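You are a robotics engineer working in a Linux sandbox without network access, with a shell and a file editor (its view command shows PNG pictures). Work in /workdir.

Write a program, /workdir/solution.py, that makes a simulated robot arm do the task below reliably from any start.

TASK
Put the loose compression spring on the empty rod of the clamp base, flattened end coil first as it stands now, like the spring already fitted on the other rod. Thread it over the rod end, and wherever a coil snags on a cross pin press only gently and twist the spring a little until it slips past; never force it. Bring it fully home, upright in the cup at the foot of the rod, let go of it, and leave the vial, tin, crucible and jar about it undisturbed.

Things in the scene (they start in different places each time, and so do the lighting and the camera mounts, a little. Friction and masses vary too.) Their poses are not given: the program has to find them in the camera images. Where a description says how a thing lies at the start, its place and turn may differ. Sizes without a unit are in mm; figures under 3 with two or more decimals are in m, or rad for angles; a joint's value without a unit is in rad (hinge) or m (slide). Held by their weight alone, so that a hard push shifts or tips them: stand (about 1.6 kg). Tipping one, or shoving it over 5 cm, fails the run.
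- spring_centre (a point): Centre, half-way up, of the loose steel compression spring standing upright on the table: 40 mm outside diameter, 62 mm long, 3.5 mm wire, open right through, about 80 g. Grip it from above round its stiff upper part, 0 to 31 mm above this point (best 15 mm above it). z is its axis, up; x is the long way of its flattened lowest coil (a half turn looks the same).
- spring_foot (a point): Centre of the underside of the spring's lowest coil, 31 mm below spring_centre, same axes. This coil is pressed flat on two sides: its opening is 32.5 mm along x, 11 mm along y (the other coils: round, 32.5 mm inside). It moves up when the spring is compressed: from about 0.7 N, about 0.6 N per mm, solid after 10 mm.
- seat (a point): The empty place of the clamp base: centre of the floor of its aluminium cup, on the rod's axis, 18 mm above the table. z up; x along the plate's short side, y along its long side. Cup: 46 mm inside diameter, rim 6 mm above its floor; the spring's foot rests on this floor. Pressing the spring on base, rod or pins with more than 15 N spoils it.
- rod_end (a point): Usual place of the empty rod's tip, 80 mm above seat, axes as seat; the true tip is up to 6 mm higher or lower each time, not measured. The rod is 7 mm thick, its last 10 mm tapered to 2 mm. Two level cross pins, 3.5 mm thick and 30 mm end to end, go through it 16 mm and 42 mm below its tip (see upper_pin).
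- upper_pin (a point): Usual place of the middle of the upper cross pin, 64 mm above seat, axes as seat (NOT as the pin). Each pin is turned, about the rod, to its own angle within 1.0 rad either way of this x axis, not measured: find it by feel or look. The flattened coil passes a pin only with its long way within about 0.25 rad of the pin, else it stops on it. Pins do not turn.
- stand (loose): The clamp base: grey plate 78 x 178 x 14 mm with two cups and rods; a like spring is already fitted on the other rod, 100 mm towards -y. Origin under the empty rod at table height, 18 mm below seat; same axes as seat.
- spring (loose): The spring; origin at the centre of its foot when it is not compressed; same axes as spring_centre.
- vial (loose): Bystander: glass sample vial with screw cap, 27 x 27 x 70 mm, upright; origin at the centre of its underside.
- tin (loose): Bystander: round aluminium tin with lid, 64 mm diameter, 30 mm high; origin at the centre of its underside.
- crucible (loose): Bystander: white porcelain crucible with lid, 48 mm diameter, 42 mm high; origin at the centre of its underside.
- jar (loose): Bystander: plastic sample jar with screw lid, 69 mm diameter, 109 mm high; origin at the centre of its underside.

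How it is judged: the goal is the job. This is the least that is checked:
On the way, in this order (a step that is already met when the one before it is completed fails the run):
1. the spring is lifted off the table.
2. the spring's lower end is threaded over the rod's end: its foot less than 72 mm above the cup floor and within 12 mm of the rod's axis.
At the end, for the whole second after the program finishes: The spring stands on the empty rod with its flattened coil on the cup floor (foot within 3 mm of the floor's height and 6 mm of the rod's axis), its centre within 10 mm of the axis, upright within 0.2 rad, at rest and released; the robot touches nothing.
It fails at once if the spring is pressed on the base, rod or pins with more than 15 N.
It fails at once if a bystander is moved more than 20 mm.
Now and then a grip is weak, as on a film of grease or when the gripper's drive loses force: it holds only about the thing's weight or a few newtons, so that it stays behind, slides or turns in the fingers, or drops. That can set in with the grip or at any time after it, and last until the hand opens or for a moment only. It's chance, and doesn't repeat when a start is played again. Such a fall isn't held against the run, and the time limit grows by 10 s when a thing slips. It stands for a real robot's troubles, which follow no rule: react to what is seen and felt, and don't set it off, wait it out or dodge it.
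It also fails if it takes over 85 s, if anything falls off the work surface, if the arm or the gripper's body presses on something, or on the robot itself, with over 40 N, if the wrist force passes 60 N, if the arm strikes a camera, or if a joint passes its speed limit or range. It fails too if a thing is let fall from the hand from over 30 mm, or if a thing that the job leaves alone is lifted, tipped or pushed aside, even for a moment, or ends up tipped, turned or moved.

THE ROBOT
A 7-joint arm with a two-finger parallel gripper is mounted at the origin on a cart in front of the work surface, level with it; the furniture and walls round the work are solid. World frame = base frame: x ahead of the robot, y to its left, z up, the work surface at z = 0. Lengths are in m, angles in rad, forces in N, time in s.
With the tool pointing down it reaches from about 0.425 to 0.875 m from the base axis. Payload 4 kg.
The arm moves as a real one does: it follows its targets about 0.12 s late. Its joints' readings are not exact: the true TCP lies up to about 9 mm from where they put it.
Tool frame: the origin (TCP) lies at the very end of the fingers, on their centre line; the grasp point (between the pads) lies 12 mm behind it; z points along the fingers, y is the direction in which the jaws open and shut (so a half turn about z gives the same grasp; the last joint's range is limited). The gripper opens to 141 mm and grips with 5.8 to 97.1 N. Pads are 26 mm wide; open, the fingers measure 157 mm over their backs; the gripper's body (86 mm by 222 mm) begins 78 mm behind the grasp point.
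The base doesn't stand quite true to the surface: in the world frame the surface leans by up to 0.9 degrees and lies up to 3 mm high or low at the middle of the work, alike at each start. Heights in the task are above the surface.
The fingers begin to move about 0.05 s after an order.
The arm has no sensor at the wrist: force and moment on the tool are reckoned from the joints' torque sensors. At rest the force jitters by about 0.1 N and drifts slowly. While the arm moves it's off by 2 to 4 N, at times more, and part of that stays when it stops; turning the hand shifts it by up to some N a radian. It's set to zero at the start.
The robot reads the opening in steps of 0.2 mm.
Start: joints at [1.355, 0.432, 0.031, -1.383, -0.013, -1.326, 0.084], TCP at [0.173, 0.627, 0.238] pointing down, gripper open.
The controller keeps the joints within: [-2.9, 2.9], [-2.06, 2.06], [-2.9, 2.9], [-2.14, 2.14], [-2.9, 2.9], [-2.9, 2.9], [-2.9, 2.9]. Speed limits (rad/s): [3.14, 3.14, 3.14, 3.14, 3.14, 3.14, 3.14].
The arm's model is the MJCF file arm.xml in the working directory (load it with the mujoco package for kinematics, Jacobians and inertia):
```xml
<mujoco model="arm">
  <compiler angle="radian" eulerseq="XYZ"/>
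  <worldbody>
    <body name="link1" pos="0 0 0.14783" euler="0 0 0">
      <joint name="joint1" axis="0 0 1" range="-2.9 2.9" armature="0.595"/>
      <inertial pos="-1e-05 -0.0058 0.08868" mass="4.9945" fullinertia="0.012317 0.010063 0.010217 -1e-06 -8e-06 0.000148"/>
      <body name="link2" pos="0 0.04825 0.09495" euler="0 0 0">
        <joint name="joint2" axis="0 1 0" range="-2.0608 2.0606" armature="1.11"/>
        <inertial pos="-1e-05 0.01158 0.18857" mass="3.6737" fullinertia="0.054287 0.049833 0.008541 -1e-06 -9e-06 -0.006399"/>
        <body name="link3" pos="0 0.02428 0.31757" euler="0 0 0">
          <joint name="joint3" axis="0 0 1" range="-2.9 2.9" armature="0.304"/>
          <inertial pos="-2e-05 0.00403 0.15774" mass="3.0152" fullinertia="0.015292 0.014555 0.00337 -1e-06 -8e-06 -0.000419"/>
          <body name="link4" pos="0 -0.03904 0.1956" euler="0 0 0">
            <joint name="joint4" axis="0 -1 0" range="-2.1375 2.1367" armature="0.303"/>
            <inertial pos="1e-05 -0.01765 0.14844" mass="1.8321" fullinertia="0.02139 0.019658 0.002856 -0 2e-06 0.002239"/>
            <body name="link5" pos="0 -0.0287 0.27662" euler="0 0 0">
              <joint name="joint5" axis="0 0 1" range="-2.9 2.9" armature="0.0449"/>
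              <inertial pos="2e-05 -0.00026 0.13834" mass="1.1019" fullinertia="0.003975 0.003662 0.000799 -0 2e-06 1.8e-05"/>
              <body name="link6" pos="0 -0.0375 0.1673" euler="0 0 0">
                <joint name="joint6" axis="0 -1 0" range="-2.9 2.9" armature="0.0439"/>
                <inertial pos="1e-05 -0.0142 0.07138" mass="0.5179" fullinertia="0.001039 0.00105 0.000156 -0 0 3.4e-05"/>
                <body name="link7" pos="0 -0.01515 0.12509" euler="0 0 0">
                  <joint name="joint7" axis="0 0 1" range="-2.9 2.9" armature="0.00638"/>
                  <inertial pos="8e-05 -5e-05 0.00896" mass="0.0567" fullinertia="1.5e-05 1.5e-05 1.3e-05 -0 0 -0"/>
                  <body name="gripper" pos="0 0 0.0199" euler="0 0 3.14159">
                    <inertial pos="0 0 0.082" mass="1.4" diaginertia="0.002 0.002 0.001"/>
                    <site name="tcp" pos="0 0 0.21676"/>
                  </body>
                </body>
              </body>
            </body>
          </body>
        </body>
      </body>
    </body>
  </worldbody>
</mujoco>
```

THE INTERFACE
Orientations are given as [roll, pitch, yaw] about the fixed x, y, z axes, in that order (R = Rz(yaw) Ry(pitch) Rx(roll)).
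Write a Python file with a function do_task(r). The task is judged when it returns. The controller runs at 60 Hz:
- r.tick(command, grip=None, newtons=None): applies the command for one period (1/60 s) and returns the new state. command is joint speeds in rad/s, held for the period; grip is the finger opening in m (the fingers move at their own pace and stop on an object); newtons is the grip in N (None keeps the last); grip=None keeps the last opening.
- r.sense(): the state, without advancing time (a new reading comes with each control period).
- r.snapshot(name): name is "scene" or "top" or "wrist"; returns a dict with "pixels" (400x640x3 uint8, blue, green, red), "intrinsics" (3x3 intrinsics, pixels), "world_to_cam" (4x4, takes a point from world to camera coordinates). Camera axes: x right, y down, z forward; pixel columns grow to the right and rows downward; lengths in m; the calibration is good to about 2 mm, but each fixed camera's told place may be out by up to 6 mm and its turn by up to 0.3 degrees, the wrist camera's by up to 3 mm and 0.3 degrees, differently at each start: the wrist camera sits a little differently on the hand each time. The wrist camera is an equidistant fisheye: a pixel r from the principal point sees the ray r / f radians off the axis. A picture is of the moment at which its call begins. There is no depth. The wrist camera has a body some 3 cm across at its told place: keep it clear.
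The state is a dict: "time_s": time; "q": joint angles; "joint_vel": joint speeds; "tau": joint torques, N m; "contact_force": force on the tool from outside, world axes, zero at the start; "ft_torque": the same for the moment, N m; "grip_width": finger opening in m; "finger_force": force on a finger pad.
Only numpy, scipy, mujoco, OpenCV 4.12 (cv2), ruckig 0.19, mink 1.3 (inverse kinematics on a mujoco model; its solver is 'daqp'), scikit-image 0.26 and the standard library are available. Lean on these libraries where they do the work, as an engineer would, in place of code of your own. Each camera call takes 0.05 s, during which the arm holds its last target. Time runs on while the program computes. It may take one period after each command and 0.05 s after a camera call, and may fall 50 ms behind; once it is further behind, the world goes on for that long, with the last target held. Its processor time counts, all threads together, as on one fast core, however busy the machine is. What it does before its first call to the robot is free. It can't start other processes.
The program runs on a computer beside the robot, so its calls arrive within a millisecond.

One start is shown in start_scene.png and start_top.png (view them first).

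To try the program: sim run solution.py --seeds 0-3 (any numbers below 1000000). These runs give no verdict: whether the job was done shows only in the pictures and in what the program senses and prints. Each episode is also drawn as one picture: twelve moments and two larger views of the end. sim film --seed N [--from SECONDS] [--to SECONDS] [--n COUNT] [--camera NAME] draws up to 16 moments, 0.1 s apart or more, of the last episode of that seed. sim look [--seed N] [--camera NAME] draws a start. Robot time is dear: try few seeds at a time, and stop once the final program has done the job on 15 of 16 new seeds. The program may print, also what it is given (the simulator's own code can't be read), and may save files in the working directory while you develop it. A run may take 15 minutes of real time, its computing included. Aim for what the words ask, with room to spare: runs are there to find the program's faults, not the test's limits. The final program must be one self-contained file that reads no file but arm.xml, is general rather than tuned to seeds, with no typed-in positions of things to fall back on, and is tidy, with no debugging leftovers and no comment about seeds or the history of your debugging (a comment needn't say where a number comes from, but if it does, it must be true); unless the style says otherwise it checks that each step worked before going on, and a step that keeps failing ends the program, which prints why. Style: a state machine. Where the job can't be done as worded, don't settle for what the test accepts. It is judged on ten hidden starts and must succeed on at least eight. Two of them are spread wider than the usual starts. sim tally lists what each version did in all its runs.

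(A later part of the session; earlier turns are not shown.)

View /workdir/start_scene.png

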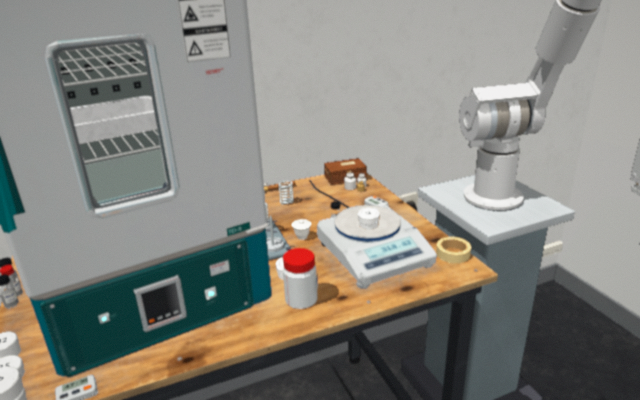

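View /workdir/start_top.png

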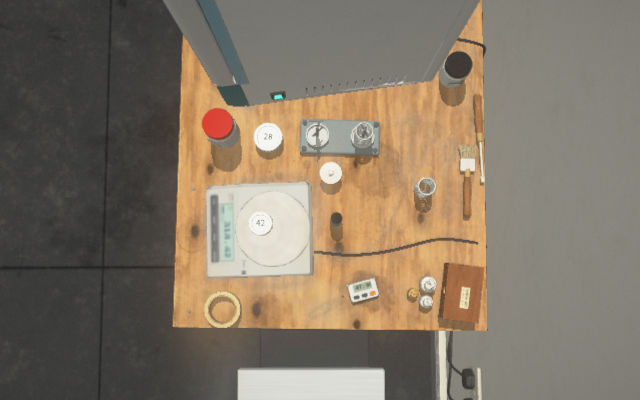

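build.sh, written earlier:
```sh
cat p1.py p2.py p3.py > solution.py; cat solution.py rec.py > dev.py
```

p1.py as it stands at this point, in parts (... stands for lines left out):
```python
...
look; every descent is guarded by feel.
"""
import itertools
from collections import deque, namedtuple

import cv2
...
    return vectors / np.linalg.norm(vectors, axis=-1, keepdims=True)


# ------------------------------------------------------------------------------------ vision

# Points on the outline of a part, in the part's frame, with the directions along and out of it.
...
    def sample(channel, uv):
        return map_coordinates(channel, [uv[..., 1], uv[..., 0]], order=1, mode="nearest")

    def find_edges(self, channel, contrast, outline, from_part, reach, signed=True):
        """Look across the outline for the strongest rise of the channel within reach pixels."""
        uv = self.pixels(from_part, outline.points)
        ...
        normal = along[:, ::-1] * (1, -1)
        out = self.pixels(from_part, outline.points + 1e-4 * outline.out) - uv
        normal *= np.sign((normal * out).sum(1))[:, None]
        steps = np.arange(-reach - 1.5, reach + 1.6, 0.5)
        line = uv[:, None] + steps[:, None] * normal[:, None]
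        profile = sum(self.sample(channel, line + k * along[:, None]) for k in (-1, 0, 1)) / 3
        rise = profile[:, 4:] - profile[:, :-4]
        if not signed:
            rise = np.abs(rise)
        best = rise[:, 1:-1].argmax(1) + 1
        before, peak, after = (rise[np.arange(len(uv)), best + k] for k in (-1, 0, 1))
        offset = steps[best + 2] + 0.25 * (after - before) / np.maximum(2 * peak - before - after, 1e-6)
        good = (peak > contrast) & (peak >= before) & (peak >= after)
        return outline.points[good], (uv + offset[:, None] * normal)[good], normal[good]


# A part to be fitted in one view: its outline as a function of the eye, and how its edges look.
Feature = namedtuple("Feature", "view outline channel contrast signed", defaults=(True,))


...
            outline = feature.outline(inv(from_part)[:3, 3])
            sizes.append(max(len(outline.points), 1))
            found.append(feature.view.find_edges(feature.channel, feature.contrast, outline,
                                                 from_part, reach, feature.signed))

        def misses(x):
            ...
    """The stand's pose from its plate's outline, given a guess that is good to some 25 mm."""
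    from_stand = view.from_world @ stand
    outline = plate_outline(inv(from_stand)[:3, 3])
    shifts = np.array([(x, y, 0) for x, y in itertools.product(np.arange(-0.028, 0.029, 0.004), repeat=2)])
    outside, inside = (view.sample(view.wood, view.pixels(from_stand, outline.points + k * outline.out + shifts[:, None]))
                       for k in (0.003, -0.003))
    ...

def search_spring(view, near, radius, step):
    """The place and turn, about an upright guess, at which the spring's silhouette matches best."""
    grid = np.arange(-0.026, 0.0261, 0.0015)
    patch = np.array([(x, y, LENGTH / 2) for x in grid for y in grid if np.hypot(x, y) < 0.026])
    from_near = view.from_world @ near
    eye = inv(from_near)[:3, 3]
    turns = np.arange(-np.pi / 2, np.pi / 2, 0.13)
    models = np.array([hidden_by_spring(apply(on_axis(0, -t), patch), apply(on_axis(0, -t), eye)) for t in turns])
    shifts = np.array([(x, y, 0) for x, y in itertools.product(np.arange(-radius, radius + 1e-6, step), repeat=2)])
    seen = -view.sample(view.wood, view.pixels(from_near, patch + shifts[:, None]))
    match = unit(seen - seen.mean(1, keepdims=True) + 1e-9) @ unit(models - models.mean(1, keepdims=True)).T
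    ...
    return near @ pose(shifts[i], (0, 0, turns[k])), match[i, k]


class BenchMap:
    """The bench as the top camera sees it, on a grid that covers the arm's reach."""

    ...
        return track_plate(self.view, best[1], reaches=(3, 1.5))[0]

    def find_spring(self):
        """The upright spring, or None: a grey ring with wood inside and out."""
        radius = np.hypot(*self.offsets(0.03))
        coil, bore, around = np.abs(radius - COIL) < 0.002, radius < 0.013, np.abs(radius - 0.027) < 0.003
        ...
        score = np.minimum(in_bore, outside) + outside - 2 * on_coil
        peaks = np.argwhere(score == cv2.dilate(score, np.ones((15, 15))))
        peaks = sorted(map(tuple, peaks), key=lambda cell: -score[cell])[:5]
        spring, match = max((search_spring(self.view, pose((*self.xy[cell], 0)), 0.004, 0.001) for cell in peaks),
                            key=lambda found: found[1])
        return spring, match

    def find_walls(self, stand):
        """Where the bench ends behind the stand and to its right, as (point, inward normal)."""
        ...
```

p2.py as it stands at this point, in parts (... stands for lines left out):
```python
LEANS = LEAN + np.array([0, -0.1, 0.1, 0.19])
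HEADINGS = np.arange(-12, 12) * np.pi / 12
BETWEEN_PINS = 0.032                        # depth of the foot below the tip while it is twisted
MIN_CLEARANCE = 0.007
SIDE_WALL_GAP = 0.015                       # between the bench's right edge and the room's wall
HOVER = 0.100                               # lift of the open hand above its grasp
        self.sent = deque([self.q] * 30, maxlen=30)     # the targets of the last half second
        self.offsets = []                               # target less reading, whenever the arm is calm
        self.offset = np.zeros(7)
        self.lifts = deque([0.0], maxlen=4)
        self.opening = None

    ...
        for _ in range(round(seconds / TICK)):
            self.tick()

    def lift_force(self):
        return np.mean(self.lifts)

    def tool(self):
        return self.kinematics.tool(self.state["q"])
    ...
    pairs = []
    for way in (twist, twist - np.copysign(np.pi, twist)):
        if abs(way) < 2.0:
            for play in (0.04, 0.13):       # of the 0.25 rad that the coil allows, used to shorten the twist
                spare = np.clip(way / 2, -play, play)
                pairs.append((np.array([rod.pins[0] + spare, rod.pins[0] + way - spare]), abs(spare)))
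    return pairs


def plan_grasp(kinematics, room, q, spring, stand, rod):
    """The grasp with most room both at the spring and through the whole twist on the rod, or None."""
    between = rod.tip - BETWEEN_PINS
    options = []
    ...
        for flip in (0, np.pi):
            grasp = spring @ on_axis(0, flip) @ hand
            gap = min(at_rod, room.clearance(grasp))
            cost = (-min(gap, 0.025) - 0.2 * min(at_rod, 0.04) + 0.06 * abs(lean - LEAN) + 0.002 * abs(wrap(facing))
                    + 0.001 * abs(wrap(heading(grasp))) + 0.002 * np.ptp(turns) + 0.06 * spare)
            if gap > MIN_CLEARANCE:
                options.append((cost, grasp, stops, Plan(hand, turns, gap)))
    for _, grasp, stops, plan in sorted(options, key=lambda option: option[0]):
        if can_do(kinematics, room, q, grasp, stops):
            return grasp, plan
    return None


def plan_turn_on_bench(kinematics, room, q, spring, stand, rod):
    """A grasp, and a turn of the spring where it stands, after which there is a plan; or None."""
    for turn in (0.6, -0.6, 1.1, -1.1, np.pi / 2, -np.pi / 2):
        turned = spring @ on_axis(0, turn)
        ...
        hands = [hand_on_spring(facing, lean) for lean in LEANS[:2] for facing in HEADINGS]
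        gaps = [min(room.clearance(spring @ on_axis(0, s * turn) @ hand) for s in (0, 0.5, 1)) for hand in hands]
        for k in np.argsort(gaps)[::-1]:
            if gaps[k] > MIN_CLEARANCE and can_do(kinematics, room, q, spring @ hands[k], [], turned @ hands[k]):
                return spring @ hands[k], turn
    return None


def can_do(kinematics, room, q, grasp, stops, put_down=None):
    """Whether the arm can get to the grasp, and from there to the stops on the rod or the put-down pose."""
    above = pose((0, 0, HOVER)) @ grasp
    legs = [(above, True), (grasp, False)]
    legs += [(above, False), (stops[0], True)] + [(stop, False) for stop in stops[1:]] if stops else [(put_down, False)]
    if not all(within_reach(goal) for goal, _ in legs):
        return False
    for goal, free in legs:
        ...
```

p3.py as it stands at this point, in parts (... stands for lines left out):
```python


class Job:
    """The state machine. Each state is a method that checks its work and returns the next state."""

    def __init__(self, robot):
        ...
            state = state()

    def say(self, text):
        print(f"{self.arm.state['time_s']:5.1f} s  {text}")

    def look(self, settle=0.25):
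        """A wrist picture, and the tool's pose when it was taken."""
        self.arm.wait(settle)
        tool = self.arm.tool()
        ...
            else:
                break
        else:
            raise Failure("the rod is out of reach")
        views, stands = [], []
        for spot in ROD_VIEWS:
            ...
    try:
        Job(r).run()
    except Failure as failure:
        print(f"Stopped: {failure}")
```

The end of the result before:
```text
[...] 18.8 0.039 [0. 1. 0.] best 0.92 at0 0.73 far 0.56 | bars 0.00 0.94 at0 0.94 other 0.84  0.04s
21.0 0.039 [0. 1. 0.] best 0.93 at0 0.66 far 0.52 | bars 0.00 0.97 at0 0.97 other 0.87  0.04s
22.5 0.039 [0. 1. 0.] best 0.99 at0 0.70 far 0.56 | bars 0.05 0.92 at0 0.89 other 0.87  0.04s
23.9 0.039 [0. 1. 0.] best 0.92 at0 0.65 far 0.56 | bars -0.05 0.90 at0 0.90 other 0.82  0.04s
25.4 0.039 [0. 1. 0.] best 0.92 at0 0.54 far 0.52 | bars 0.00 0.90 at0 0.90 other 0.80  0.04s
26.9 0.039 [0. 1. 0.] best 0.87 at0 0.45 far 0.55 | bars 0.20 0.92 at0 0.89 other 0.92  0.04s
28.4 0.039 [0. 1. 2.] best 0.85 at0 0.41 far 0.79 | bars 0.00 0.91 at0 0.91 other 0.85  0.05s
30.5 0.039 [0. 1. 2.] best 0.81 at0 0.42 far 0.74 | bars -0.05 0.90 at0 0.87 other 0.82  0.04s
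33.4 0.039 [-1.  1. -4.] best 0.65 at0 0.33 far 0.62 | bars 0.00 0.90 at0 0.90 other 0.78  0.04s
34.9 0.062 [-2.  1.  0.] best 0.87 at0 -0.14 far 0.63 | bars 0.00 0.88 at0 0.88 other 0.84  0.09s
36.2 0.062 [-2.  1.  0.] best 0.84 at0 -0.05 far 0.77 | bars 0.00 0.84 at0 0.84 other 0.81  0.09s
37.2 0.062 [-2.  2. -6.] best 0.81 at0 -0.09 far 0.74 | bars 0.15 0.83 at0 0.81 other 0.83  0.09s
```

```bash
cd /workdir; python - <<'E'
s=open('p1.py').read()
s=s.replace('''class BenchMap:''','''def grid(xs, ys, zs):
    return np.stack(np.meshgrid(xs, ys, zs), -1).reshape(-1, 3)


def steps(half, step):
    return np.arange(-half, half + 1e-9, step)


TOP_COIL = np.array([ring(COIL + k, LENGTH - WIRE, 32).points for k in (-WIRE, 0, WIRE)])


def top_coil_scores(view, spring, shifts):
    """How well, up to 1, the shifted spring's top coil lies on a ridge of brightness. Works on any ground."""
    inner, crest, outer = np.moveaxis(
        view.sample(view.light, view.pixels(view.from_world @ spring, TOP_COIL + shifts[:, None, None])), 1, 0)
    return (np.clip(crest - inner, -0.025, 0.025) + np.clip(crest - outer, -0.025, 0.025)).mean(1) / 0.05


def find_top_coil(views, springs, shifts):
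    """The shift of the spring at which all the views see its top coil best, and the score."""
    for _ in range(2):
        scores = np.mean([top_coil_scores(view, spring, shifts) for view, spring in zip(views, springs)], axis=0)
        best = shifts[scores.argmax()]
        shifts = best + grid(steps(0.001, 0.0005), steps(0.001, 0.0005), steps(0.003, 0.001))
    return best, scores.max()


def find_flat_turn(views, springs):
    """The turn of the spring at which the flattened coil's straight sides lie on edges."""
    turns = steps(np.pi / 2, 0.05)
    strips = np.array([grid(steps(0.013, 0.001), np.array([BAR, -BAR]) + k, [WIRE])
                       for k in (-0.0027, -0.0008, 0.0027, 0.0008)])
    turned = np.array([apply(on_axis(0, turn), strips) for turn in turns])
    light = np.array([view.sample(view.light, view.pixels(view.from_world @ spring, turned))
                      for view, spring in zip(views, springs)])
    return turns[np.minimum(np.abs(light[:, :, ::2] - light[:, :, 1::2]), 0.15).mean((0, 2, 3)).argmax()]


class BenchMap:''')
s=s.replace("shifts = np.array([(x, y, 0) for x, y in itertools.product(np.arange(-0.028, 0.029, 0.004), repeat=2)])","shifts = grid(steps(0.028, 0.004), steps(0.028, 0.004), [0])")
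s=s.replace("shifts = np.array([(x, y, 0) for x, y in itertools.product(np.arange(-radius, radius + 1e-6, step), repeat=2)])","shifts = grid(steps(radius, step), steps(radius, step), [0])")
s=s.replace('''    grid = np.arange(-0.026, 0.0261, 0.0015)
    patch = np.array([(x, y, LENGTH / 2) for x in grid for y in grid if np.hypot(x, y) < 0.026])
''','''    patch = grid(steps(0.0255, 0.0015), steps(0.0255, 0.0015), [LENGTH / 2])
    patch = patch[np.hypot(patch[:, 0], patch[:, 1]) < 0.026]
''')
g='''def grid(xs, ys, zs):
    return np.stack(np.meshgrid(xs, ys, zs), -1).reshape(-1, 3)


def steps(half, step):
    return np.arange(-half, half + 1e-9, step)


'''
s=s.replace(g,'').replace("# ------------------------------------------------------------------------------------ vision",g+"# ------------------------------------------------------------------------------------ vision")
s=s.replace("steps = np.arange(-reach - 1.5, reach + 1.6, 0.5)","across = steps(reach + 1.5, 0.5)").replace("steps[:, None] * normal","across[:, None] * normal").replace("offset = steps[best + 2]","offset = across[best + 2]")
s=s.replace(", reach, signed=True):",", reach):").replace("""        if not signed:
            rise = np.abs(rise)
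""","").replace('''"view outline channel contrast signed", defaults=(True,))''','''"view outline channel contrast")''').replace("from_part, reach, feature.signed))","from_part, reach))")
s=s.replace("from collections import deque","from collections import Counter, deque")
s=s.replace('''"""The upright spring, or None: a grey ring with wood inside and out."""''','''"""The upright spring, a grey ring with wood inside and out, and how well it matches."""''')
s=s.replace('''        spring, match = max((search_spring(self.view, pose((*self.xy[cell], 0)), 0.004, 0.001) for cell in peaks),
                            key=lambda found: found[1])
        return spring, match
''','''        return max((search_spring(self.view, pose((*self.xy[cell], 0)), 0.004, 0.001) for cell in peaks),
                   key=lambda found: found[1])
''')
open('p1.py','w').write(s)

s=open('p2.py').read()
s=s.replace("for play in (0.04, 0.13):       #","for play in (0.04, 0.12, 0.17):     #").replace("MIN_CLEARANCE = 0.007","MIN_CLEARANCE = 0.006")
s=s.replace("self.lifts = deque([0.0], maxlen=4)","self.lifts = deque([0.0] * 48, maxlen=48)       # the upward force of late")
s=s.replace('''    def lift_force(self):
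        return np.mean(self.lifts)
''','''    def push(self):
        """The rise of the upward force over the last half second, which leaves out the reading's drift."""
        lifts = np.array(self.lifts)
        return lifts[-3:].mean() - lifts[:18].mean()
''')
s=s.replace('''def plan_turn_on_bench(''','''def plan_regrasp(kinematics, room, q, spring, stand, rod):
    """The grasp of a spring that rests on the lower pin from which it can be twisted past it, or None."""
    resting = inv(stand) @ spring
    options = []
    for (turns, spare), lean, facing in itertools.product(pin_turns(rod._replace(pins=(heading(resting), rod.pins[1]))),
                                                          LEANS, room.facing_wall() + HEADINGS):
        turns = np.array([heading(resting), turns[1]])
        hand = hand_on_spring(facing - heading(stand) - turns.mean(), lean)
        stops = [spring @ hand, *(stand @ on_axis(height, turns[1]) @ hand for height in (resting[2, 3], SEAT))]
        gap = min(room.wall_gaps(stop).min() for stop in stops)
        if gap > MIN_CLEARANCE:
            gap = min(room.clearance(stop, at_rod=True) for stop in stops)
            options.append((plan_cost(gap, lean, facing, turns, spare), stops, Plan(hand, turns, gap)))
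    for _, stops, plan in sorted(options, key=lambda option: option[0]):
        if plan.clearance > MIN_CLEARANCE and can_do(kinematics, room, q, stops[0], [(stop, False) for stop in stops]):
            return stops[0], plan
    return None


def plan_turn_on_bench(''')
s=s.replace('''def plan_grasp(''','''def plan_cost(gap, lean, facing, turns, spare):
    return -min(gap, 0.025) + 0.06 * abs(lean - LEAN) + 0.002 * (abs(wrap(facing)) + np.ptp(turns)) + 0.06 * spare


def plan_grasp(''')
a=s.index("            cost = (-min(gap");b=s.index("            if gap > MIN_CLEARANCE:\n                options.append((cost")
s=s[:a]+"            cost = plan_cost(gap, lean, facing, turns, spare) - 0.2 * min(at_rod, 0.04)\n"+s[b:]
s=s.replace('''        if can_do(kinematics, room, q, grasp, stops):
''','''        legs = [(pose((0, 0, HOVER)) @ grasp, False), (stops[0], True)] + [(stop, False) for stop in stops[1:]]
        if can_do(kinematics, room, q, grasp, legs):
''')
s=s.replace("spring @ hands[k], [], turned @ hands[k]):","spring @ hands[k], [(turned @ hands[k], False)]):").replace("return spring @ hands[k], turn","return hands[k], turn")
a=s.index("def can_do");b=s.index("    if not all(within_reach")
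s=s[:a]+'''def can_do(kinematics, room, q, grasp, legs):
    """Whether the arm can get to the grasp, and on along the legs, each a (goal, through free space)."""
    legs = [(pose((0, 0, HOVER)) @ grasp, True), (grasp, False)] + legs
'''+s[b:]
s=s.replace("return grasp, plan\n","return plan, grasp @ inv(plan.hand)\n").replace("return stops[0], plan\n","return plan\n")
s=s.replace('''"""The grasp with most room both at the spring and through the whole twist on the rod, or None."""''','''"""The plan with most room both at the spring and through the whole twist on the rod, or None.

    With it comes the spring's pose, by half a turn different if the plan grasps it so.
    """''')
s=s.replace('''"""A grasp, and a turn of the spring where it stands,''','''"""A hand pose on the spring, and a turn of it where it stands,''')
open('p2.py','w').write(s)
E
cat > p3.py <<'E'


# ----------------------------------------------------------------------------------- the job

# Views of the rod: the hand's place ahead and to the left of it, and its turn.
SURVEY_VIEWS = [(-0.035, 0.015, 0), (-0.005, 0.05, 0.4), (0.005, 0.015, 0), (-0.005, -0.02, -0.4)]
INSPECTION_VIEWS = [(0, 0, 0), (-0.05, 0.015, 0), (-0.015, 0.05, 0)]
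GENTLE = 3.5            # N of push that ends a descent
CREEP = 0.015           # m/s of a descent on the rod
TWIST_STEP = 0.3        # rad between looks
NUDGES = (0, 0.2, -0.2, 0.4, -0.4, 0.65, -0.65)     # twists tried on a snag
MAX_VISITS = 5          # to any one state


class Slip(Exception):
    """The spring has left the fingers or moved in them."""


class Job:
    """The state machine. Each state is a method that checks its work and returns the next state."""

    def __init__(self, robot):
        self.robot = robot
        self.kinematics = Kinematics()
        self.arm = Arm(robot, self.kinematics)
        self.mount = np.eye(4)      # correction to the wrist camera's told pose
        self.room = self.stand = self.rod = None
        self.spring = None          # its pose where it last stood
        self.plan = None
        self.bench_turn = 0         # turn to be given to the spring on the bench before it can be carried
        self.held = None            # the spring's pose in the tool frame
        self.turn = 0               # of the held spring in the stand's frame
        self.trouble = None

    def run(self):
        visits = Counter()
        state = self.look_around
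        while state:
            name = state.__name__.replace("_", " ")
            visits[name] += 1
            if visits[name] > MAX_VISITS:
                raise Failure(f"'{name}' keeps failing: {self.trouble}")
            self.say(name)
            try:
                state = state()
            except Slip as slip:
                state = self.retry(self.after_slip, str(slip))

    def say(self, text):
        print(f"{self.arm.state['time_s']:5.1f} s  {text}")

    def retry(self, state, trouble):
        self.trouble = trouble
        self.say(f"  {trouble}")
        return state

    # Helpers.

    def look(self, settle=0.2):
        """A wrist picture, and the tool's pose when it was taken."""
        self.arm.wait(settle)
        tool = self.arm.tool()
        view = View(self.robot.snapshot("wrist"), fisheye=True)
        view.from_world = self.mount @ view.from_world
        return view, tool

    def travel(self, goal, stop=None):
        return self.arm.follow(self.kinematics.route(self.arm.q, goal, self.room), 0.45, stop)

    def rise_clear(self, height):
        """Bring the grasp point straight up to a height above the bench."""
        rise = height - apply(inv(self.stand) @ self.arm.tool(), GRASP_POINT)[2]
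        if rise > 0.002:
            self.arm.rise(rise, 0.15)

    def rod_view(self, height, facing, ahead, left, turn):
        above = on_axis(height - GRIP_HEIGHT, facing + turn - heading(self.stand)) @ pose((ahead, left, 0))
        return self.room.keep_off_walls(self.stand @ above @ hand_on_spring(0, LEAN), 0.025)

    def view_rod(self, height, facings, spots):
        """Pictures of the rod from the spots, facing the first way that is within reach, and the stand in each."""
        def reachable(facing):
            q = self.arm.q
            for spot in spots:
                path = self.kinematics.route(q, self.rod_view(height, facing, *spot), self.room)
                if path is None or abs(path[-1, 3]) > 2.07:     # leave the elbow some room
                    return False
                q = path[-1]
            return True

        facing = next(filter(reachable, facings), None)
        if facing is None:
            raise Failure("the rod is out of reach")
        views, stands = [], []
        for spot in spots:
            self.travel(self.rod_view(height, facing, *spot))
            view, _ = self.look()
            stand, share = locate_plate(view, self.stand)
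            self.say(f"  #plate {share:.2f}")
            if share > 0.2:
                views.append(view)
                stands.append(stand)
                self.stand = stand
                self.room.register(stand)
        if len(views) < 2:
            raise Failure("the wrist camera does not see the clamp base")
        return views, stands

    def facings(self):
        return self.room.facing_wall() + np.array([0, -0.8, -1.4, -2.0])

    def dropped(self):
        return not self.arm.holding()

    def pressed(self):
        return self.dropped() or self.arm.push() > GENTLE

    def bumped(self):
        return self.arm.push() > 2 * GENTLE

    def check_holding(self):
        if self.dropped():
            raise Slip("the spring has left the fingers")

    def measure_held(self, tolerance):
        """Measure the spring in the hand against the bench; it must be where it was."""
        view, tool = self.look()
        self.check_holding()
        spring, share = fit_spring(view, tool @ self.held, (0.003, 0.003, 0.005, 0.03, 0.03, 0.1))
        change = inv(tool @ self.held) @ spring
        self.say(f"  #held {share:.2f} {change[:3,3]*1e3} {change[:2,2]} {heading(change):.3f} w {self.arm.state['grip_width']:.4f} {self.arm.state['finger_force']:.1f}")
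        if share > 0.4:
            self.held = inv(tool) @ spring
        if share <= 0.4 or np.linalg.norm(change[:3, 3]) > tolerance:
            raise Slip("the spring has moved in the fingers")

    def on_rod(self, height, turn):
        """The tool's pose that puts the held spring on the rod's axis."""
        return self.stand @ on_axis(height, turn) @ inv(self.held)

    def foot_height(self):
        return (inv(self.stand) @ self.arm.tool() @ self.held)[2, 3]

    def sight_rod(self):
        """Measure the stand afresh past the held spring. Returns how far the spring has slid in the fingers."""
        view, tool = self.look()
        self.check_holding()
        spring = tool @ self.held
        stand, shares = track_rod(view, self.stand, self.rod, spring)
        old = self.stand
        if shares[0] > 0.1:
            self.stand = stand
        slid, score = find_top_coil([view], [spring], grid(steps(0.006, 0.0015), steps(0.006, 0.0015), steps(0.024, 0.004)))
        _, unmoved = find_top_coil([view], [spring], grid(steps(0.001, 0.001), steps(0.001, 0.001), [-0.001]))
        rel = inv(self.stand) @ spring
        self.say(f"  #rod {np.round(shares,2)} moved {((inv(old) @ self.stand)[:3,3]*1e3).round(1)} foot {(rel[:3,3]*1e3).round(1)} turn {heading(rel):.2f} slid {slid*1e3} {score:.2f} {unmoved:.2f} w {self.arm.state['grip_width']:.4f} {self.arm.state['finger_force']:.1f}")
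        return slid if score > max(0.75, unmoved + 0.2) else np.zeros(3)

    def follow_slide(self):
        """Sight the rod with the spring threaded, allowing for a slide along its axis."""
        slid = self.sight_rod()[2]
        if slid:
            self.say(f"  the spring has slid {1000 * slid:.0f} mm in the fingers")
            self.held = self.held @ on_axis(slid)
            if not 0.034 < apply(inv(self.held), GRASP_POINT)[2] < LENGTH:
                raise Slip("the spring is no longer gripped by its upper part")

    def lower(self, height):
        """Go gently down the rod. Returns False if the spring is stopped short of the height."""
        arrived = self.arm.move(self.on_rod(height, self.turn), CREEP, self.pressed, ramp=0.25)
        self.check_holding()
        self.say(f"  #lower {arrived} {self.foot_height()*1e3:.1f} {self.arm.push():.1f}")
        return arrived or self.foot_height() < max(height, SEAT) + 0.002

    def twist(self, turn, height):
        for self.turn in np.linspace(self.turn, turn, 1 + int(np.ceil(abs(turn - self.turn) / TWIST_STEP)))[1:]:
            self.arm.move(self.on_rod(height, self.turn), CREEP, self.dropped, spin=0.35, ramp=0.5)
            self.follow_slide()

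    def work_down(self, height):
        """Lower the spring to the height. Where it snags, ease off and twist it a little until it slips past."""
        turn = self.turn
        for nudge in NUDGES:
            if nudge:
                touching = self.foot_height() + 0.005
                if self.room.clearance(self.on_rod(touching, turn + nudge), at_rod=True) < 0.003:
                    continue
                self.say(f"  snagged {1000 * (touching - SEAT):.0f} mm above the cup floor, twisting")
                self.arm.move(self.on_rod(touching, self.turn), CREEP)
                self.twist(turn + nudge, touching)
            if self.lower(height):
                return True
        return False

    # States.

    def look_around(self):
        bench = BenchMap(View(self.robot.snapshot("top"), fisheye=False))
        self.stand = bench.find_stand()
        self.spring, match = bench.find_spring()
        self.say(f"  #{match:.2f}")
        if match < 0.55:
            return self.retry(self.look_around, "the top camera sees no upright spring")
        self.room = Room(bench, self.stand, self.spring)
        return self.survey_rod

    def survey_rod(self):
        spring = self.room.to_seen @ self.spring
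        stand, rod, mount, shares = measure_rod(*self.view_rod(0.138, self.facings(), SURVEY_VIEWS))
        self.say(f"  #{rod} {shares} {mount[:3,3]*1e3} {stand[:3,2]} wall {(self.room.seen_stand[:2,3]-self.room.walls[0][0])@self.room.walls[0][1]:.3f}")
        self.stand, self.rod, self.mount = stand, rod, mount @ self.mount
        self.room.register(stand)
        self.spring = inv(self.room.to_seen) @ spring
        if min(shares[2:]) < 0.35:
            return self.retry(self.survey_rod, "the cross pins are not seen clearly")
        return self.choose_grasp

    def choose_grasp(self):
        scene = self.kinematics, self.room, self.arm.q, self.spring, self.stand, self.rod
        if found := plan_grasp(*scene):
            self.plan, self.spring = found
            self.bench_turn = 0
        elif found := plan_turn_on_bench(*scene):
            hand, self.bench_turn = found
            self.plan = Plan(hand, None, None)
        else:
            raise Failure("there is no grasp that leaves the hand room to twist the spring on the rod")
        self.say(f"  #{self.plan.turns} {self.plan.clearance} lean {np.arccos(-self.plan.hand[2,2]):.2f} grasp {heading(self.spring @ self.plan.hand):.2f} bench {self.bench_turn}")
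        return self.grasp_spring

    def grasp_spring(self):
        self.arm.opening = OPENING
        self.travel(pose((0, 0, HOVER)) @ self.spring @ self.plan.hand)
        view, _ = self.look()
        spring, match = search_spring(view, self.spring, 0.02, 0.002)
        spring, share = fit_spring(view, spring, STANDING)
        self.say(f"  #{match:.2f} {share:.2f} {(inv(self.spring) @ spring)[:3,3]*1e3} {heading(inv(self.spring) @ spring):.2f}")
        if match < 0.55 or share < 0.5:
            return self.retry(self.search_bench, "the spring is not where it was seen")
        change, self.spring = inv(self.spring) @ spring, spring
        if abs(heading(change)) > 0.15:
            return self.retry(self.choose_grasp, "the flattened coil lies at another angle than planned for")
        self.arm.move(spring @ on_axis(0.035) @ self.plan.hand, 0.2)
        self.spring, _ = fit_spring(self.look()[0], spring, STANDING)
        if not self.arm.move(self.spring @ self.plan.hand, 0.045, self.bumped):
            self.rise_clear(GRIP_HEIGHT + HOVER)
            return self.retry(self.choose_grasp, "the hand met something on its way down")
        self.arm.wait(0.2)
        self.arm.set_fingers(SHUT)
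        self.held = inv(self.plan.hand)
        self.measure_held(0.007)
        self.arm.rise(0.01, 0.05)
        self.measure_held(0.003)
        return self.turn_on_bench if self.bench_turn else self.carry

    def turn_on_bench(self):
        self.spring = self.spring @ on_axis(0, self.bench_turn)
        self.arm.move(self.spring @ on_axis(0.008) @ inv(self.held), 0.05, self.dropped)
        self.measure_held(0.003)
        return self.put_down

    def put_down(self):
        """Stand the held spring where it came from."""
        if self.foot_height() > 0.03:
            self.arm.move(self.spring @ on_axis(0.02) @ inv(self.held), 0.12, self.bumped)
        self.arm.move(self.spring @ on_axis(-0.002) @ inv(self.held), 0.025, self.pressed)
        self.arm.set_fingers(OPENING)
        self.rise_clear(GRIP_HEIGHT + HOVER)
        return self.choose_grasp

    def carry(self):
        self.arm.move(self.spring @ on_axis(CARRY) @ inv(self.held), 0.2, self.dropped)
        self.measure_held(0.003)
        self.turn = self.plan.turns[0]
        self.travel(self.on_rod(CARRY, self.turn), self.dropped)
        self.check_holding()
        return self.thread

    def thread(self):
        """Over the rod's end and past the upper pin."""
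        for height in (self.rod.tip + 0.005, self.rod.tip - 0.008):
            if self.sight_rod().any():
                raise Slip("the spring has moved in the fingers")
            if not self.lower(height):
                return self.retry(self.take_off_rod, "the spring stops on the rod's end")
        self.follow_slide()
        if not self.work_down(self.rod.tip - BETWEEN_PINS):
            return self.retry(self.take_off_rod, "the spring does not pass the upper pin")
        self.follow_slide()
        return self.pass_lower_pin

    def pass_lower_pin(self):
        self.twist(self.plan.turns[1], self.rod.tip - BETWEEN_PINS)
        if not self.work_down(self.rod.tip - PIN_DEPTHS[1] - 0.011):
            return self.retry(self.let_go, "the spring does not pass the lower pin")
        self.follow_slide()
        return self.bring_home

    def bring_home(self):
        if not self.work_down(SEAT - 0.004):
            return self.retry(self.let_go, "the spring stops short of the cup floor")
        return self.let_go

    def let_go(self):
        if self.arm.holding():
            self.arm.rise(0.002, CREEP)
        self.arm.set_fingers(OPENING)
        self.rise_clear(INSPECTION_HEIGHT)
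        return self.inspect

    def inspect(self):
        """Look for the spring on the rod, by the height of its top coil."""
        self.arm.opening = 0.12
        views, stands = self.view_rod(INSPECTION_HEIGHT, [heading(self.arm.tool()), *self.facings()], INSPECTION_VIEWS)
        heights = np.arange(SEAT - 0.004, self.rod.tip, 0.003)
        place, score = find_top_coil(views, stands, grid(steps(0.012, 0.0015), steps(0.012, 0.0015), heights))
        self.say(f"  #inspect {place*1e3} {score:.2f}")
        if score < 0.5:
            return self.retry(self.search_bench, "the spring is not on the rod")
        if place[2] < SEAT + 0.006 and np.hypot(*place[:2]) < 0.006:
            self.say("the spring stands in the cup")
            return None
        turn = find_flat_turn(views, [stand @ pose(place * (0.3, 0.3, 1)) for stand in stands])
        self.say(f"  #turn {turn:.2f} was {self.turn:.2f}")
        self.spring_on_rod = self.stand @ pose(place, (0, 0, turn))
        return self.retry(self.regrasp, f"the spring hangs {1000 * (place[2] - SEAT):.0f} mm above the cup floor")

    def regrasp(self):
        """Take hold again of a spring that rests on a pin."""
        spring = self.spring_on_rod
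        self.plan = plan_regrasp(self.kinematics, self.room, self.arm.q, spring, self.stand, self.rod)
        if self.plan is None:
            raise Failure("the hand has no room to take hold of the spring on the rod")
        self.arm.opening = OPENING
        resting = inv(self.stand) @ spring
        self.travel(spring @ on_axis(0.05) @ self.plan.hand)
        self.stand, _ = locate_plate(self.look()[0], self.stand)
        if not self.arm.move(self.stand @ resting @ self.plan.hand, 0.045, self.bumped):
            return self.retry(self.let_go, "the hand met something on its way down")
        self.arm.wait(0.2)
        self.arm.set_fingers(SHUT)
        self.check_holding()
        self.turn = self.plan.turns[0]
        self.held = inv(self.plan.hand)
        self.sight_rod()
        if resting[2, 3] > self.rod.tip - BETWEEN_PINS + 0.005:
            return self.take_off_rod
        return self.pass_lower_pin

    def take_off_rod(self):
        """Carry the spring back to where it stood, to start afresh."""
        self.arm.move(self.on_rod(CARRY + 0.005, self.turn), 0.04, self.dropped)
        self.check_holding()
        raise Failure("todo")

    def after_slip(self):
        on_stand = inv(self.stand) @ self.arm.tool() @ self.held
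        near_rod = np.hypot(*on_stand[:2, 3]) < 0.03
        if near_rod:
            return self.let_go if self.dropped() or on_stand[2, 3] < self.rod.tip else self.take_off_rod
        if self.arm.holding():
            return self.put_down
        self.arm.set_fingers(OPENING)
        self.rise_clear(GRIP_HEIGHT + HOVER)
        return self.choose_grasp if on_stand[2, 3] < 0.04 else self.search_bench

    def search_bench(self):
        raise Failure("todo search")


def do_task(r):
    np.set_printoptions(precision=3, suppress=True)
    try:
        Job(r).run()
    except Failure as failure:
        print(f"Stopped: {failure}")
E
sed -i 's/^MAX_VISITS = 5 .*/&\nSHUT = 0.02             # opening ordered to grip\nINSPECTION_HEIGHT = 0.18\nSTANDING = (0.003, 0.003, 0.002, 0.004, 0.004, 0.1)     # spreads of a spring that stands on the bench/' p3.py
sh build.sh; sim run dev.py --seeds 27,11,12,19,34,36
```

```text
seed 27: ran (9.94 s, 0.62 s of it while the program computed)
  peaks (forces smoothed over 0.04 s; joint_speed as a share of its limit): {'wrist_N': 3.38, 'joint_speed': 0.63}
  printed:
      0.0 s  look around
      0.0 s    #0.79
      0.0 s  survey rod
      3.0 s    #plate 0.82
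      4.0 s    #plate 0.54
      5.1 s    #plate 0.53
      6.1 s    #plate 0.81
      6.1 s    #Rod(tip=np.float64(0.10412756029182282), pins=array([ 0.578, -0.978])) [0.674 0.964 0.938 0.969] [ 3.66  -1.873  0.079] [ 0.024 -0.006  1.   ] wall 0.055
      6.1 s  choose grasp
      6.1 s    #[ 0.408 -0.808] 0.010596232998076136 lean 0.58 grasp -2.86 bench 0
      6.1 s  grasp spring
      8.6 s    #0.51 0.42 [-3.604 -2.131 -0.487] -1.30
      8.6 s    the spring is not where it was seen
      8.6 s  search bench
    Stopped: todo search
    /workdir/data/r5_557.pk
seed 11: ran (41.39 s, 0.81 s of it while the program computed)
  peaks (forces smoothed over 0.04 s; joint_speed as a share of its limit): {'wrist_N': 3.64, 'joint_speed': 0.69}
  printed:
      0.0 s  look around
      0.0 s    #0.85
      0.0 s  survey rod
      3.3 s    #plate 0.84
      4.2 s    #plate 0.47
      5.2 s    #plate 0.54
      6.2 s    #plate 0.85
      6.2 s    #Rod(tip=np.float64(0.09257194412153885), pins=array([ 0.854, -0.856])) [0.67  0.969 0.961 0.977] [ 3.199  0.835 -0.218] [ 0.025 -0.011  1.   ] wall 0.064
      6.2 s  choose grasp
      6.2 s    #[ 0.684 -0.686] 0.011721807180460004 lean 0.58 grasp -2.53 bench 0
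      6.2 s  grasp spring
      8.5 s    #0.67 0.88 [-0.304  1.743 -4.859] -0.05
     11.8 s    #held 0.78 [-2.101  1.185  0.344] [0.004 0.002] 0.000 w 0.0385 15.0
     12.7 s    #held 0.78 [ 0.04  -0.045  0.226] [-0.002  0.   ] 0.000 w 0.0385 15.0
     12.7 s  carry
     13.9 s    #held 0.78 [ 0.42  -0.041  0.206] [-0.011  0.001] 0.005 w 0.0385 15.0
     16.9 s  thread
     17.1 s    #rod [0.04 1.   1.  ] moved [ 0.  0. -0.] foot [ -1.7  -3.5 119.2] turn 0.69 slid [ 0.5  0.5 -2. ] 0.95 0.95 w 0.0385 15.0
     18.8 s    #lower True 97.8 0.6
     19.0 s    #rod [0.04 1.   0.87] moved [ 0.  0. -0.] foot [ 0.   0.  97.6] turn 0.68 slid [ 0.5  0.5 -1. ] 0.96 0.96 w 0.0385 15.0
     20.3 s    #lower True 84.8 -0.6
     20.5 s    #rod [0.05 1.   1.  ] moved [ 0.  0. -0.] foot [ 0.  -0.  84.6] turn 0.68 slid [-0. -0.  1.] 0.96 0.96 w 0.0385 15.0
     22.5 s    #lower True 60.8 0.2
     22.7 s    #rod [0.1  0.95 1.  ] moved [1.9 0.4 0.9] foot [-1.8 -0.4 59.7] turn 0.68 slid [-0. -0.  1.] 0.98 0.98 w 0.0385 15.0
     22.7 s  pass lower pin
     24.4 s    #rod [0.1  0.85 0.13] moved [0. 0. 0.] foot [-0.2  0.9 60.6] turn 0.41 slid [-0.   0.5  1. ] 0.92 0.94 w 0.0385 15.0
     26.1 s    #rod [0.24 0.8  0.93] moved [-0.5  1.1  0.5] foot [ 0.5 -0.9 60.1] turn 0.14 slid [-0. -0.  3.] 0.92 0.94 w 0.0385 15.0
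     27.8 s    #rod [0.25 0.14 0.  ] moved [-0.9 -4.2  0.7] foot [ 1.   4.4 60.1] turn -0.14 slid [-0.   0.5  1. ] 0.92 0.93 w 0.0385 15.0
     29.5 s    #rod [0.33 1.   0.89] moved [ 0.2  2.  -4. ] foot [-0.1 -1.6 65.5] turn -0.41 slid [-0.   0.5 -1. ] 0.90 0.90 w 0.0385 15.0
     31.2 s    #rod [0.44 1.   1.  ] moved [ 0.1 -1.3  0.4] foot [-0.5  1.  59.9] turn -0.68 slid [-0. -0.  0.] 0.87 0.87 w 0.0385 15.0
     32.9 s    #lower True 39.9 0.2
     33.1 s    #rod [0.45 1.   1.  ] moved [ 0.1 -0.  -0.2] foot [-0.2 -0.  39.8] turn -0.69 slid [-0.5  0.5  0. ] 0.92 0.92 w 0.0385 15.0
     33.1 s  bring home
     35.2 s    #lower True 14.7 2.1
     35.2 s  let go
     37.6 s  inspect
     38.4 s    #plate 0.95
     39.2 s    #plate 0.91
     39.7 s    #plate 0.91
     39.7 s    #inspect [-0.5  0.5 16. ] 0.96
     39.7 s  the spring stands in the cup
    /workdir/data/r8_355.pk
seed 12: ran (36.89 s, 0.92 s of it while the program computed)
  peaks (forces smoothed over 0.04 s; joint_speed as a share of its limit): {'wrist_N': 3.33, 'joint_speed': 0.63}
  printed:
      0.0 s  look around
      0.0 s    #0.81
      0.0 s  survey rod
      3.0 s    #plate 0.82
      4.0 s    #plate 0.49
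      5.0 s    #plate 0.50
      6.1 s    #plate 0.82
      6.1 s    #Rod(tip=np.float64(0.09723606315173042), pins=array([-0.536,  0.338])) [0.656 0.984 0.953 0.961] [ 1.04  -1.188 -0.054] [ 0.026 -0.013  1.   ] wall 0.063
      6.1 s  choose grasp
      6.1 s    #[-0.496  0.298] 0.024518114720901818 lean 0.38 grasp -2.76 bench 0
      6.1 s  grasp spring
      8.5 s    #0.77 0.86 [-2.822 -0.507 -1.039] -0.06
     11.7 s    #held 0.73 [-1.261 -0.212 -1.306] [-0.003  0.017] 0.007 w 0.0385 14.9
     12.6 s    #held 0.73 [ 0.106 -0.05  -0.127] [-0.002  0.001] -0.001 w 0.0385 14.9
     12.6 s  carry
     13.9 s    #held 0.76 [ 0.145  0.04  -0.23 ] [-0.002 -0.001] 0.007 w 0.0385 14.9
     15.8 s  thread
     16.0 s    #rod [0.73 1.   1.  ] moved [-0.2  0.2 -0.5] foot [ -1.9  -0.3 120. ] turn -0.49 slid [-0. -0.  0.] 0.97 0.97 w 0.0385 14.9
     17.5 s    #lower True 102.4 -1.4
     17.7 s    #rod [0.68 1.   1.  ] moved [ 0.2 -0.  -0.1] foot [ -0.    0.1 102.3] turn -0.50 slid [-0. -0. -2.] 0.97 0.97 w 0.0385 14.9
     18.9 s    #lower True 89.5 1.1
     19.1 s    #rod [0.65 1.   0.92] moved [ 0.1 -0.2  0. ] foot [-0.2  0.1 89.3] turn -0.50 slid [ 0.5  0.5 -1. ] 1.00 1.00 w 0.0385 14.9
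     21.1 s    #lower True 65.5 -1.4
     21.3 s    #rod [0.62 1.   0.86] moved [ 0.2 -0.2 -0.1] foot [-0.1  0.2 65.5] turn -0.50 slid [-0. -0. -1.] 0.99 0.99 w 0.0385 14.9
     21.3 s  pass lower pin
     23.0 s    #rod [0.45 1.   1.  ] moved [-0.   0.5  0.4] foot [-0.3 -0.6 64.2] turn -0.23 slid [-0. -0. -3.] 0.98 0.98 w 0.0385 14.9
     24.7 s    #rod [0.49 1.   1.  ] moved [0.2 0.2 0.2] foot [-0.  0. 66.] turn 0.03 slid [-0.   0.5 -3. ] 0.97 0.97 w 0.0385 14.9
     26.4 s    #rod [0.47 1.   1.  ] moved [ 0.3 -0.1  0.7] foot [-0.2  0.3 64.6] turn 0.30 slid [-0.   0.5 -3. ] 1.00 1.00 w 0.0385 14.9
     28.1 s    #lower True 44.5 0.4
     28.3 s    #rod [0.47 0.9  1.  ] moved [ 0.3 -0.1 -0.1] foot [-0.3  0.1 44.5] turn 0.30 slid [-0. -0. -3.] 0.96 0.96 w 0.0385 14.9
     28.3 s  bring home
     30.8 s    #lower True 14.7 2.6
     30.8 s  let go
     33.1 s  inspect
     33.6 s    #plate 0.50
     34.4 s    #plate 0.87
     35.2 s    #plate 0.69
     35.2 s    #inspect [-0. -0. 18.] 0.87
     35.2 s  the spring stands in the cup
    /workdir/data/r6_631.pk
seed 19: ran (33.79 s, 1.06 s of it while the program computed)
  peaks (forces smoothed over 0.04 s; joint_speed as a share of its limit): {'wrist_N': 3.58, 'joint_speed': 0.63}
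  printed:
      0.0 s  look around
      0.0 s    #0.79
      0.0 s  survey rod
      3.4 s    #plate 0.82
      4.4 s    #plate 0.46
      5.4 s    #plate 0.56
      6.4 s    #plate 0.84
      6.4 s    #Rod(tip=np.float64(0.09801358994017209), pins=array([0.436, 0.547])) [0.666 0.969 0.781 0.664] [ 0.331 -0.547 -0.118] [ 0.02  -0.015  1.   ] wall 0.051
      6.4 s  choose grasp
      6.4 s    #[0.476 0.507] 0.02757153506333752 lean 0.38 grasp 2.98 bench 0
      6.4 s  grasp spring
      9.2 s    #0.78 0.86 [-1.25   1.591  0.27 ] 0.11
     12.3 s    #held 0.76 [-0.363  1.291  0.064] [-0.001  0.007] 0.001 w 0.0386 15.0
     13.3 s    #held 0.74 [-0.013  0.022 -0.123] [ 0.001 -0.001] -0.002 w 0.0386 15.0
     13.3 s  carry
     14.5 s    #held 0.82 [ 0.252  0.05  -0.14 ] [-0.004 -0.   ] -0.003 w 0.0386 15.0
     17.0 s  thread
     17.2 s    #rod [0.49 0.72 0.54] moved [-0.2  0.9  0.2] foot [ -1.2  -3.1 119.7] turn 0.47 slid [-0.5 -0.  -2. ] 1.00 1.00 w 0.0386 15.0
     18.6 s    #lower True 103.2 -0.2
     18.8 s    #rod [0.51 0.75 0.19] moved [ 0.1 -0.5 -0.1] foot [ -0.    0.5 103.2] turn 0.48 slid [-0.5 -0.  -2. ] 1.00 1.00 w 0.0386 15.0
     20.1 s    #lower True 90.2 0.7
     20.3 s    #rod [0.53 0.81 0.45] moved [ 0.2 -0.1 -0.3] foot [-0.1  0.1 90.3] turn 0.48 slid [-0.5 -0.  -2. ] 1.00 1.00 w 0.0386 15.0
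     22.3 s    #lower True 66.2 -1.6
     22.5 s    #rod [0.5  0.71 0.46] moved [ 0.2 -0.1  0.2] foot [-0.1  0.1 65.8] turn 0.48 slid [-0.5  0.5 -3. ] 1.00 1.00 w 0.0386 15.0
     22.5 s  pass lower pin
     23.3 s    #rod [0.51 0.75 0.53] moved [ 0.  -0.  -0.2] foot [-0.5 -0.2 65.8] turn 0.51 slid [-0.   0.5 -1. ] 1.00 1.00 w 0.0386 15.0
     25.1 s    #lower True 45.3 1.2
     25.3 s    #rod [0.47 0.31 0.53] moved [ 0.1 -0.2  0.3] foot [-0.1  0.1 44.8] turn 0.51 slid [-0.   0.5  1. ] 0.98 0.98 w 0.0386 15.0
     25.3 s  bring home
     27.8 s    #lower True 14.8 3.1
     27.8 s  let go
     30.1 s  inspect
     30.6 s    #plate 0.64
     31.4 s    #plate 0.84
     32.2 s    #plate 0.71
     32.2 s    #inspect [-0. -0. 19.] 0.83
     32.2 s  the spring stands in the cup
    /workdir/data/r7_838.pk
seed 34: ran (31.46 s, 0.76 s of it while the program computed)
  peaks (forces smoothed over 0.04 s; joint_speed as a share of its limit): {'wrist_N': 3.51, 'joint_speed': 0.66}
  printed:
      0.0 s  look around
      0.0 s    #0.86
      0.0 s  survey rod
      3.1 s    #plate 0.87
      4.1 s    #plate 0.68
      5.1 s    #plate 0.74
      6.1 s    #plate 0.92
      6.1 s    #Rod(tip=np.float64(0.09800066068528412), pins=array([0.578, 0.746])) [0.802 0.953 0.688 0.633] [ 1.407  0.654 -0.223] [ 0.024 -0.009  1.   ] wall 0.090
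      6.1 s  choose grasp
      6.1 s    #[0.618 0.706] 0.027054667637847894 lean 0.38 grasp 1.10 bench 0
      6.1 s  grasp spring
      8.0 s    #0.93 1.00 [-0.043  0.104 -1.38 ] -0.02
     11.2 s    #held 0.86 [0.866 1.414 0.138] [0.002 0.012] 0.017 w 0.0386 15.0
     12.1 s    #held 0.89 [ 0.051 -0.05   0.079] [-0.001  0.001] -0.003 w 0.0386 15.0
     12.1 s  carry
     13.4 s    #held 0.85 [-0.074 -0.005 -0.2  ] [ 0.001 -0.   ] 0.004 w 0.0386 15.0
     14.4 s  thread
     14.6 s    #rod [0.49 1.   0.53] moved [-0.2  0.3  1.3] foot [ -1.2   0.6 118.1] turn 0.61 slid [-0.5 -0.  -2. ] 0.97 0.97 w 0.0386 15.0
     15.9 s    #lower True 103.3 -0.1
     16.1 s    #rod [0.56 0.67 0.75] moved [ 0.1 -0.1 -0.5] foot [ -0.1  -0.1 103.5] turn 0.62 slid [-0.5 -0.  -2. ] 0.97 0.97 w 0.0386 15.0
     17.4 s    #lower True 90.2 0.2
     17.6 s    #rod [0.56 0.78 0.75] moved [ 0.1  0.1 -0.3] foot [-0.1 -0.2 90.3] turn 0.62 slid [-0.5 -0.  -2. ] 0.97 0.97 w 0.0386 15.0
     19.6 s    #lower True 66.2 -1.0
     19.8 s    #rod [0.55 0.75 0.67] moved [ 0.2 -0.1 -0.3] foot [-0.2  0.  66.4] turn 0.62 slid [-0. -0. -1.] 0.96 0.96 w 0.0386 15.0
     19.8 s  pass lower pin
     21.0 s    #rod [0.54 0.79 0.84] moved [ 0.  -0.1  0. ] foot [-0.3 -0.1 65.9] turn 0.71 slid [-0.5 -0.  -2. ] 0.97 0.97 w 0.0386 15.0
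     22.8 s    #lower True 45.3 0.5
     23.0 s    #rod [0.49 0.73 0.84] moved [ 0.2 -0.1  0. ] foot [-0.1  0.1 45.1] turn 0.71 slid [-0. -0. -4.] 0.97 0.97 w 0.0386 15.0
     23.0 s  bring home
     25.4 s    #lower True 14.7 3.1
     25.4 s  let go
     27.8 s  inspect
     28.3 s    #plate 0.64
     29.1 s    #plate 0.84
     29.8 s    #plate 0.71
     29.8 s    #inspect [ 0.5 -0.5 18. ] 0.89
     29.8 s  the spring stands in the cup
    /workdir/data/r9_740.pk
seed 36: ran (32.45 s, 0.85 s of it while the program computed)
  peaks (forces smoothed over 0.04 s; joint_speed as a share of its limit): {'wrist_N': 3.35, 'joint_speed': 0.63}
  printed:
      0.0 s  look around
      0.0 s    #0.84
      0.0 s  survey rod
      3.2 s    #plate 0.85
      4.2 s    #plate 0.56
      5.2 s    #plate 0.52
      6.2 s    #plate 0.82
      6.2 s    #Rod(tip=np.float64(0.10351618460844488), pins=array([0.016, 0.069])) [0.69  0.938 0.773 0.75 ] [ 2.824 -2.034  0.112] [ 0.028 -0.011  1.   ] wall 0.077
      6.2 s  choose grasp
      6.2 s    #[0.043 0.043] 0.033914702244182096 lean 0.38 grasp -2.75 bench 0
      6.2 s  grasp spring
      8.6 s    #0.73 0.87 [-0.748  0.878 -3.138] 0.01
     11.8 s    #held 0.78 [-1.     1.127 -0.032] [0.    0.008] -0.002 w 0.0385 15.0
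     12.7 s    #held 0.78 [-0.035 -0.029 -0.057] [0.    0.001] -0.003 w 0.0385 15.0
     12.7 s  carry
     14.0 s    #held 0.83 [-0.077  0.034 -0.268] [0.001 0.001] 0.006 w 0.0385 15.0
     16.0 s  thread
     16.2 s    #rod [0.68 0.75 0.53] moved [-0.3  0.1 -0.8] foot [ -1.6  -2.6 120.9] turn 0.04 slid [-0.5 -0.5  1. ] 1.00 1.00 w 0.0385 15.0
     17.3 s    #lower True 108.8 -0.0
     17.5 s    #rod [0.62 0.64 0.19] moved [ 0.1 -0.2 -0.1] foot [  0.    0.3 108.7] turn 0.04 slid [-0.  -0.5 -1. ] 1.00 1.00 w 0.0385 15.0
     18.8 s    #lower True 95.7 0.4
     19.0 s    #rod [0.6  0.72 0.33] moved [0.  0.1 0. ] foot [ 0.1 -0.1 95.5] turn 0.04 slid [-0.  -0.5 -1. ] 1.00 1.00 w 0.0385 15.0
     21.0 s    #lower True 71.8 -0.2
     21.2 s    #rod [0.56 0.62 0.56] moved [ 0.  -0.1  0.3] foot [ 0.   0.1 71.3] turn 0.04 slid [-0.5 -0.5  1. ] 1.00 1.00 w 0.0385 15.0
     21.2 s  pass lower pin
     21.8 s    #rod [0.56 0.62 0.5 ] moved [-0.  -0.   0.1] foot [ 0.1  0.1 71. ] turn 0.04 slid [-0.5 -0.   1. ] 1.00 1.00 w 0.0385 15.0
     23.6 s    #lower True 50.8 -0.7
     23.8 s    #rod [0.53 0.13 0.69] moved [ 0.1 -0.  -0.1] foot [-0.  -0.1 50.7] turn 0.04 slid [-0.5 -0.  -1. ] 1.00 1.00 w 0.0385 15.0
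     23.8 s  bring home
     26.4 s    #lower False 16.8 3.6
     26.4 s  let go
     28.8 s  inspect
     29.2 s    #plate 0.82
     30.0 s    #plate 0.91
     30.8 s    #plate 0.79
     30.8 s    #inspect [-1.  -0.5 20. ] 0.88
     30.8 s  the spring stands in the cup
    /workdir/data/r10_461.pk
seed 11 drawn, picture: /workdir/pics/film_13_11.png
seed 12 drawn, picture: /workdir/pics/film_13_12.png
seed 19 drawn, picture: /workdir/pics/film_13_19.png
seed 27 drawn, picture: /workdir/pics/film_13_27.png
seed 34 drawn, picture: /workdir/pics/film_13_34.png
seed 36 drawn, picture: /workdir/pics/film_13_36.png
6 run
```

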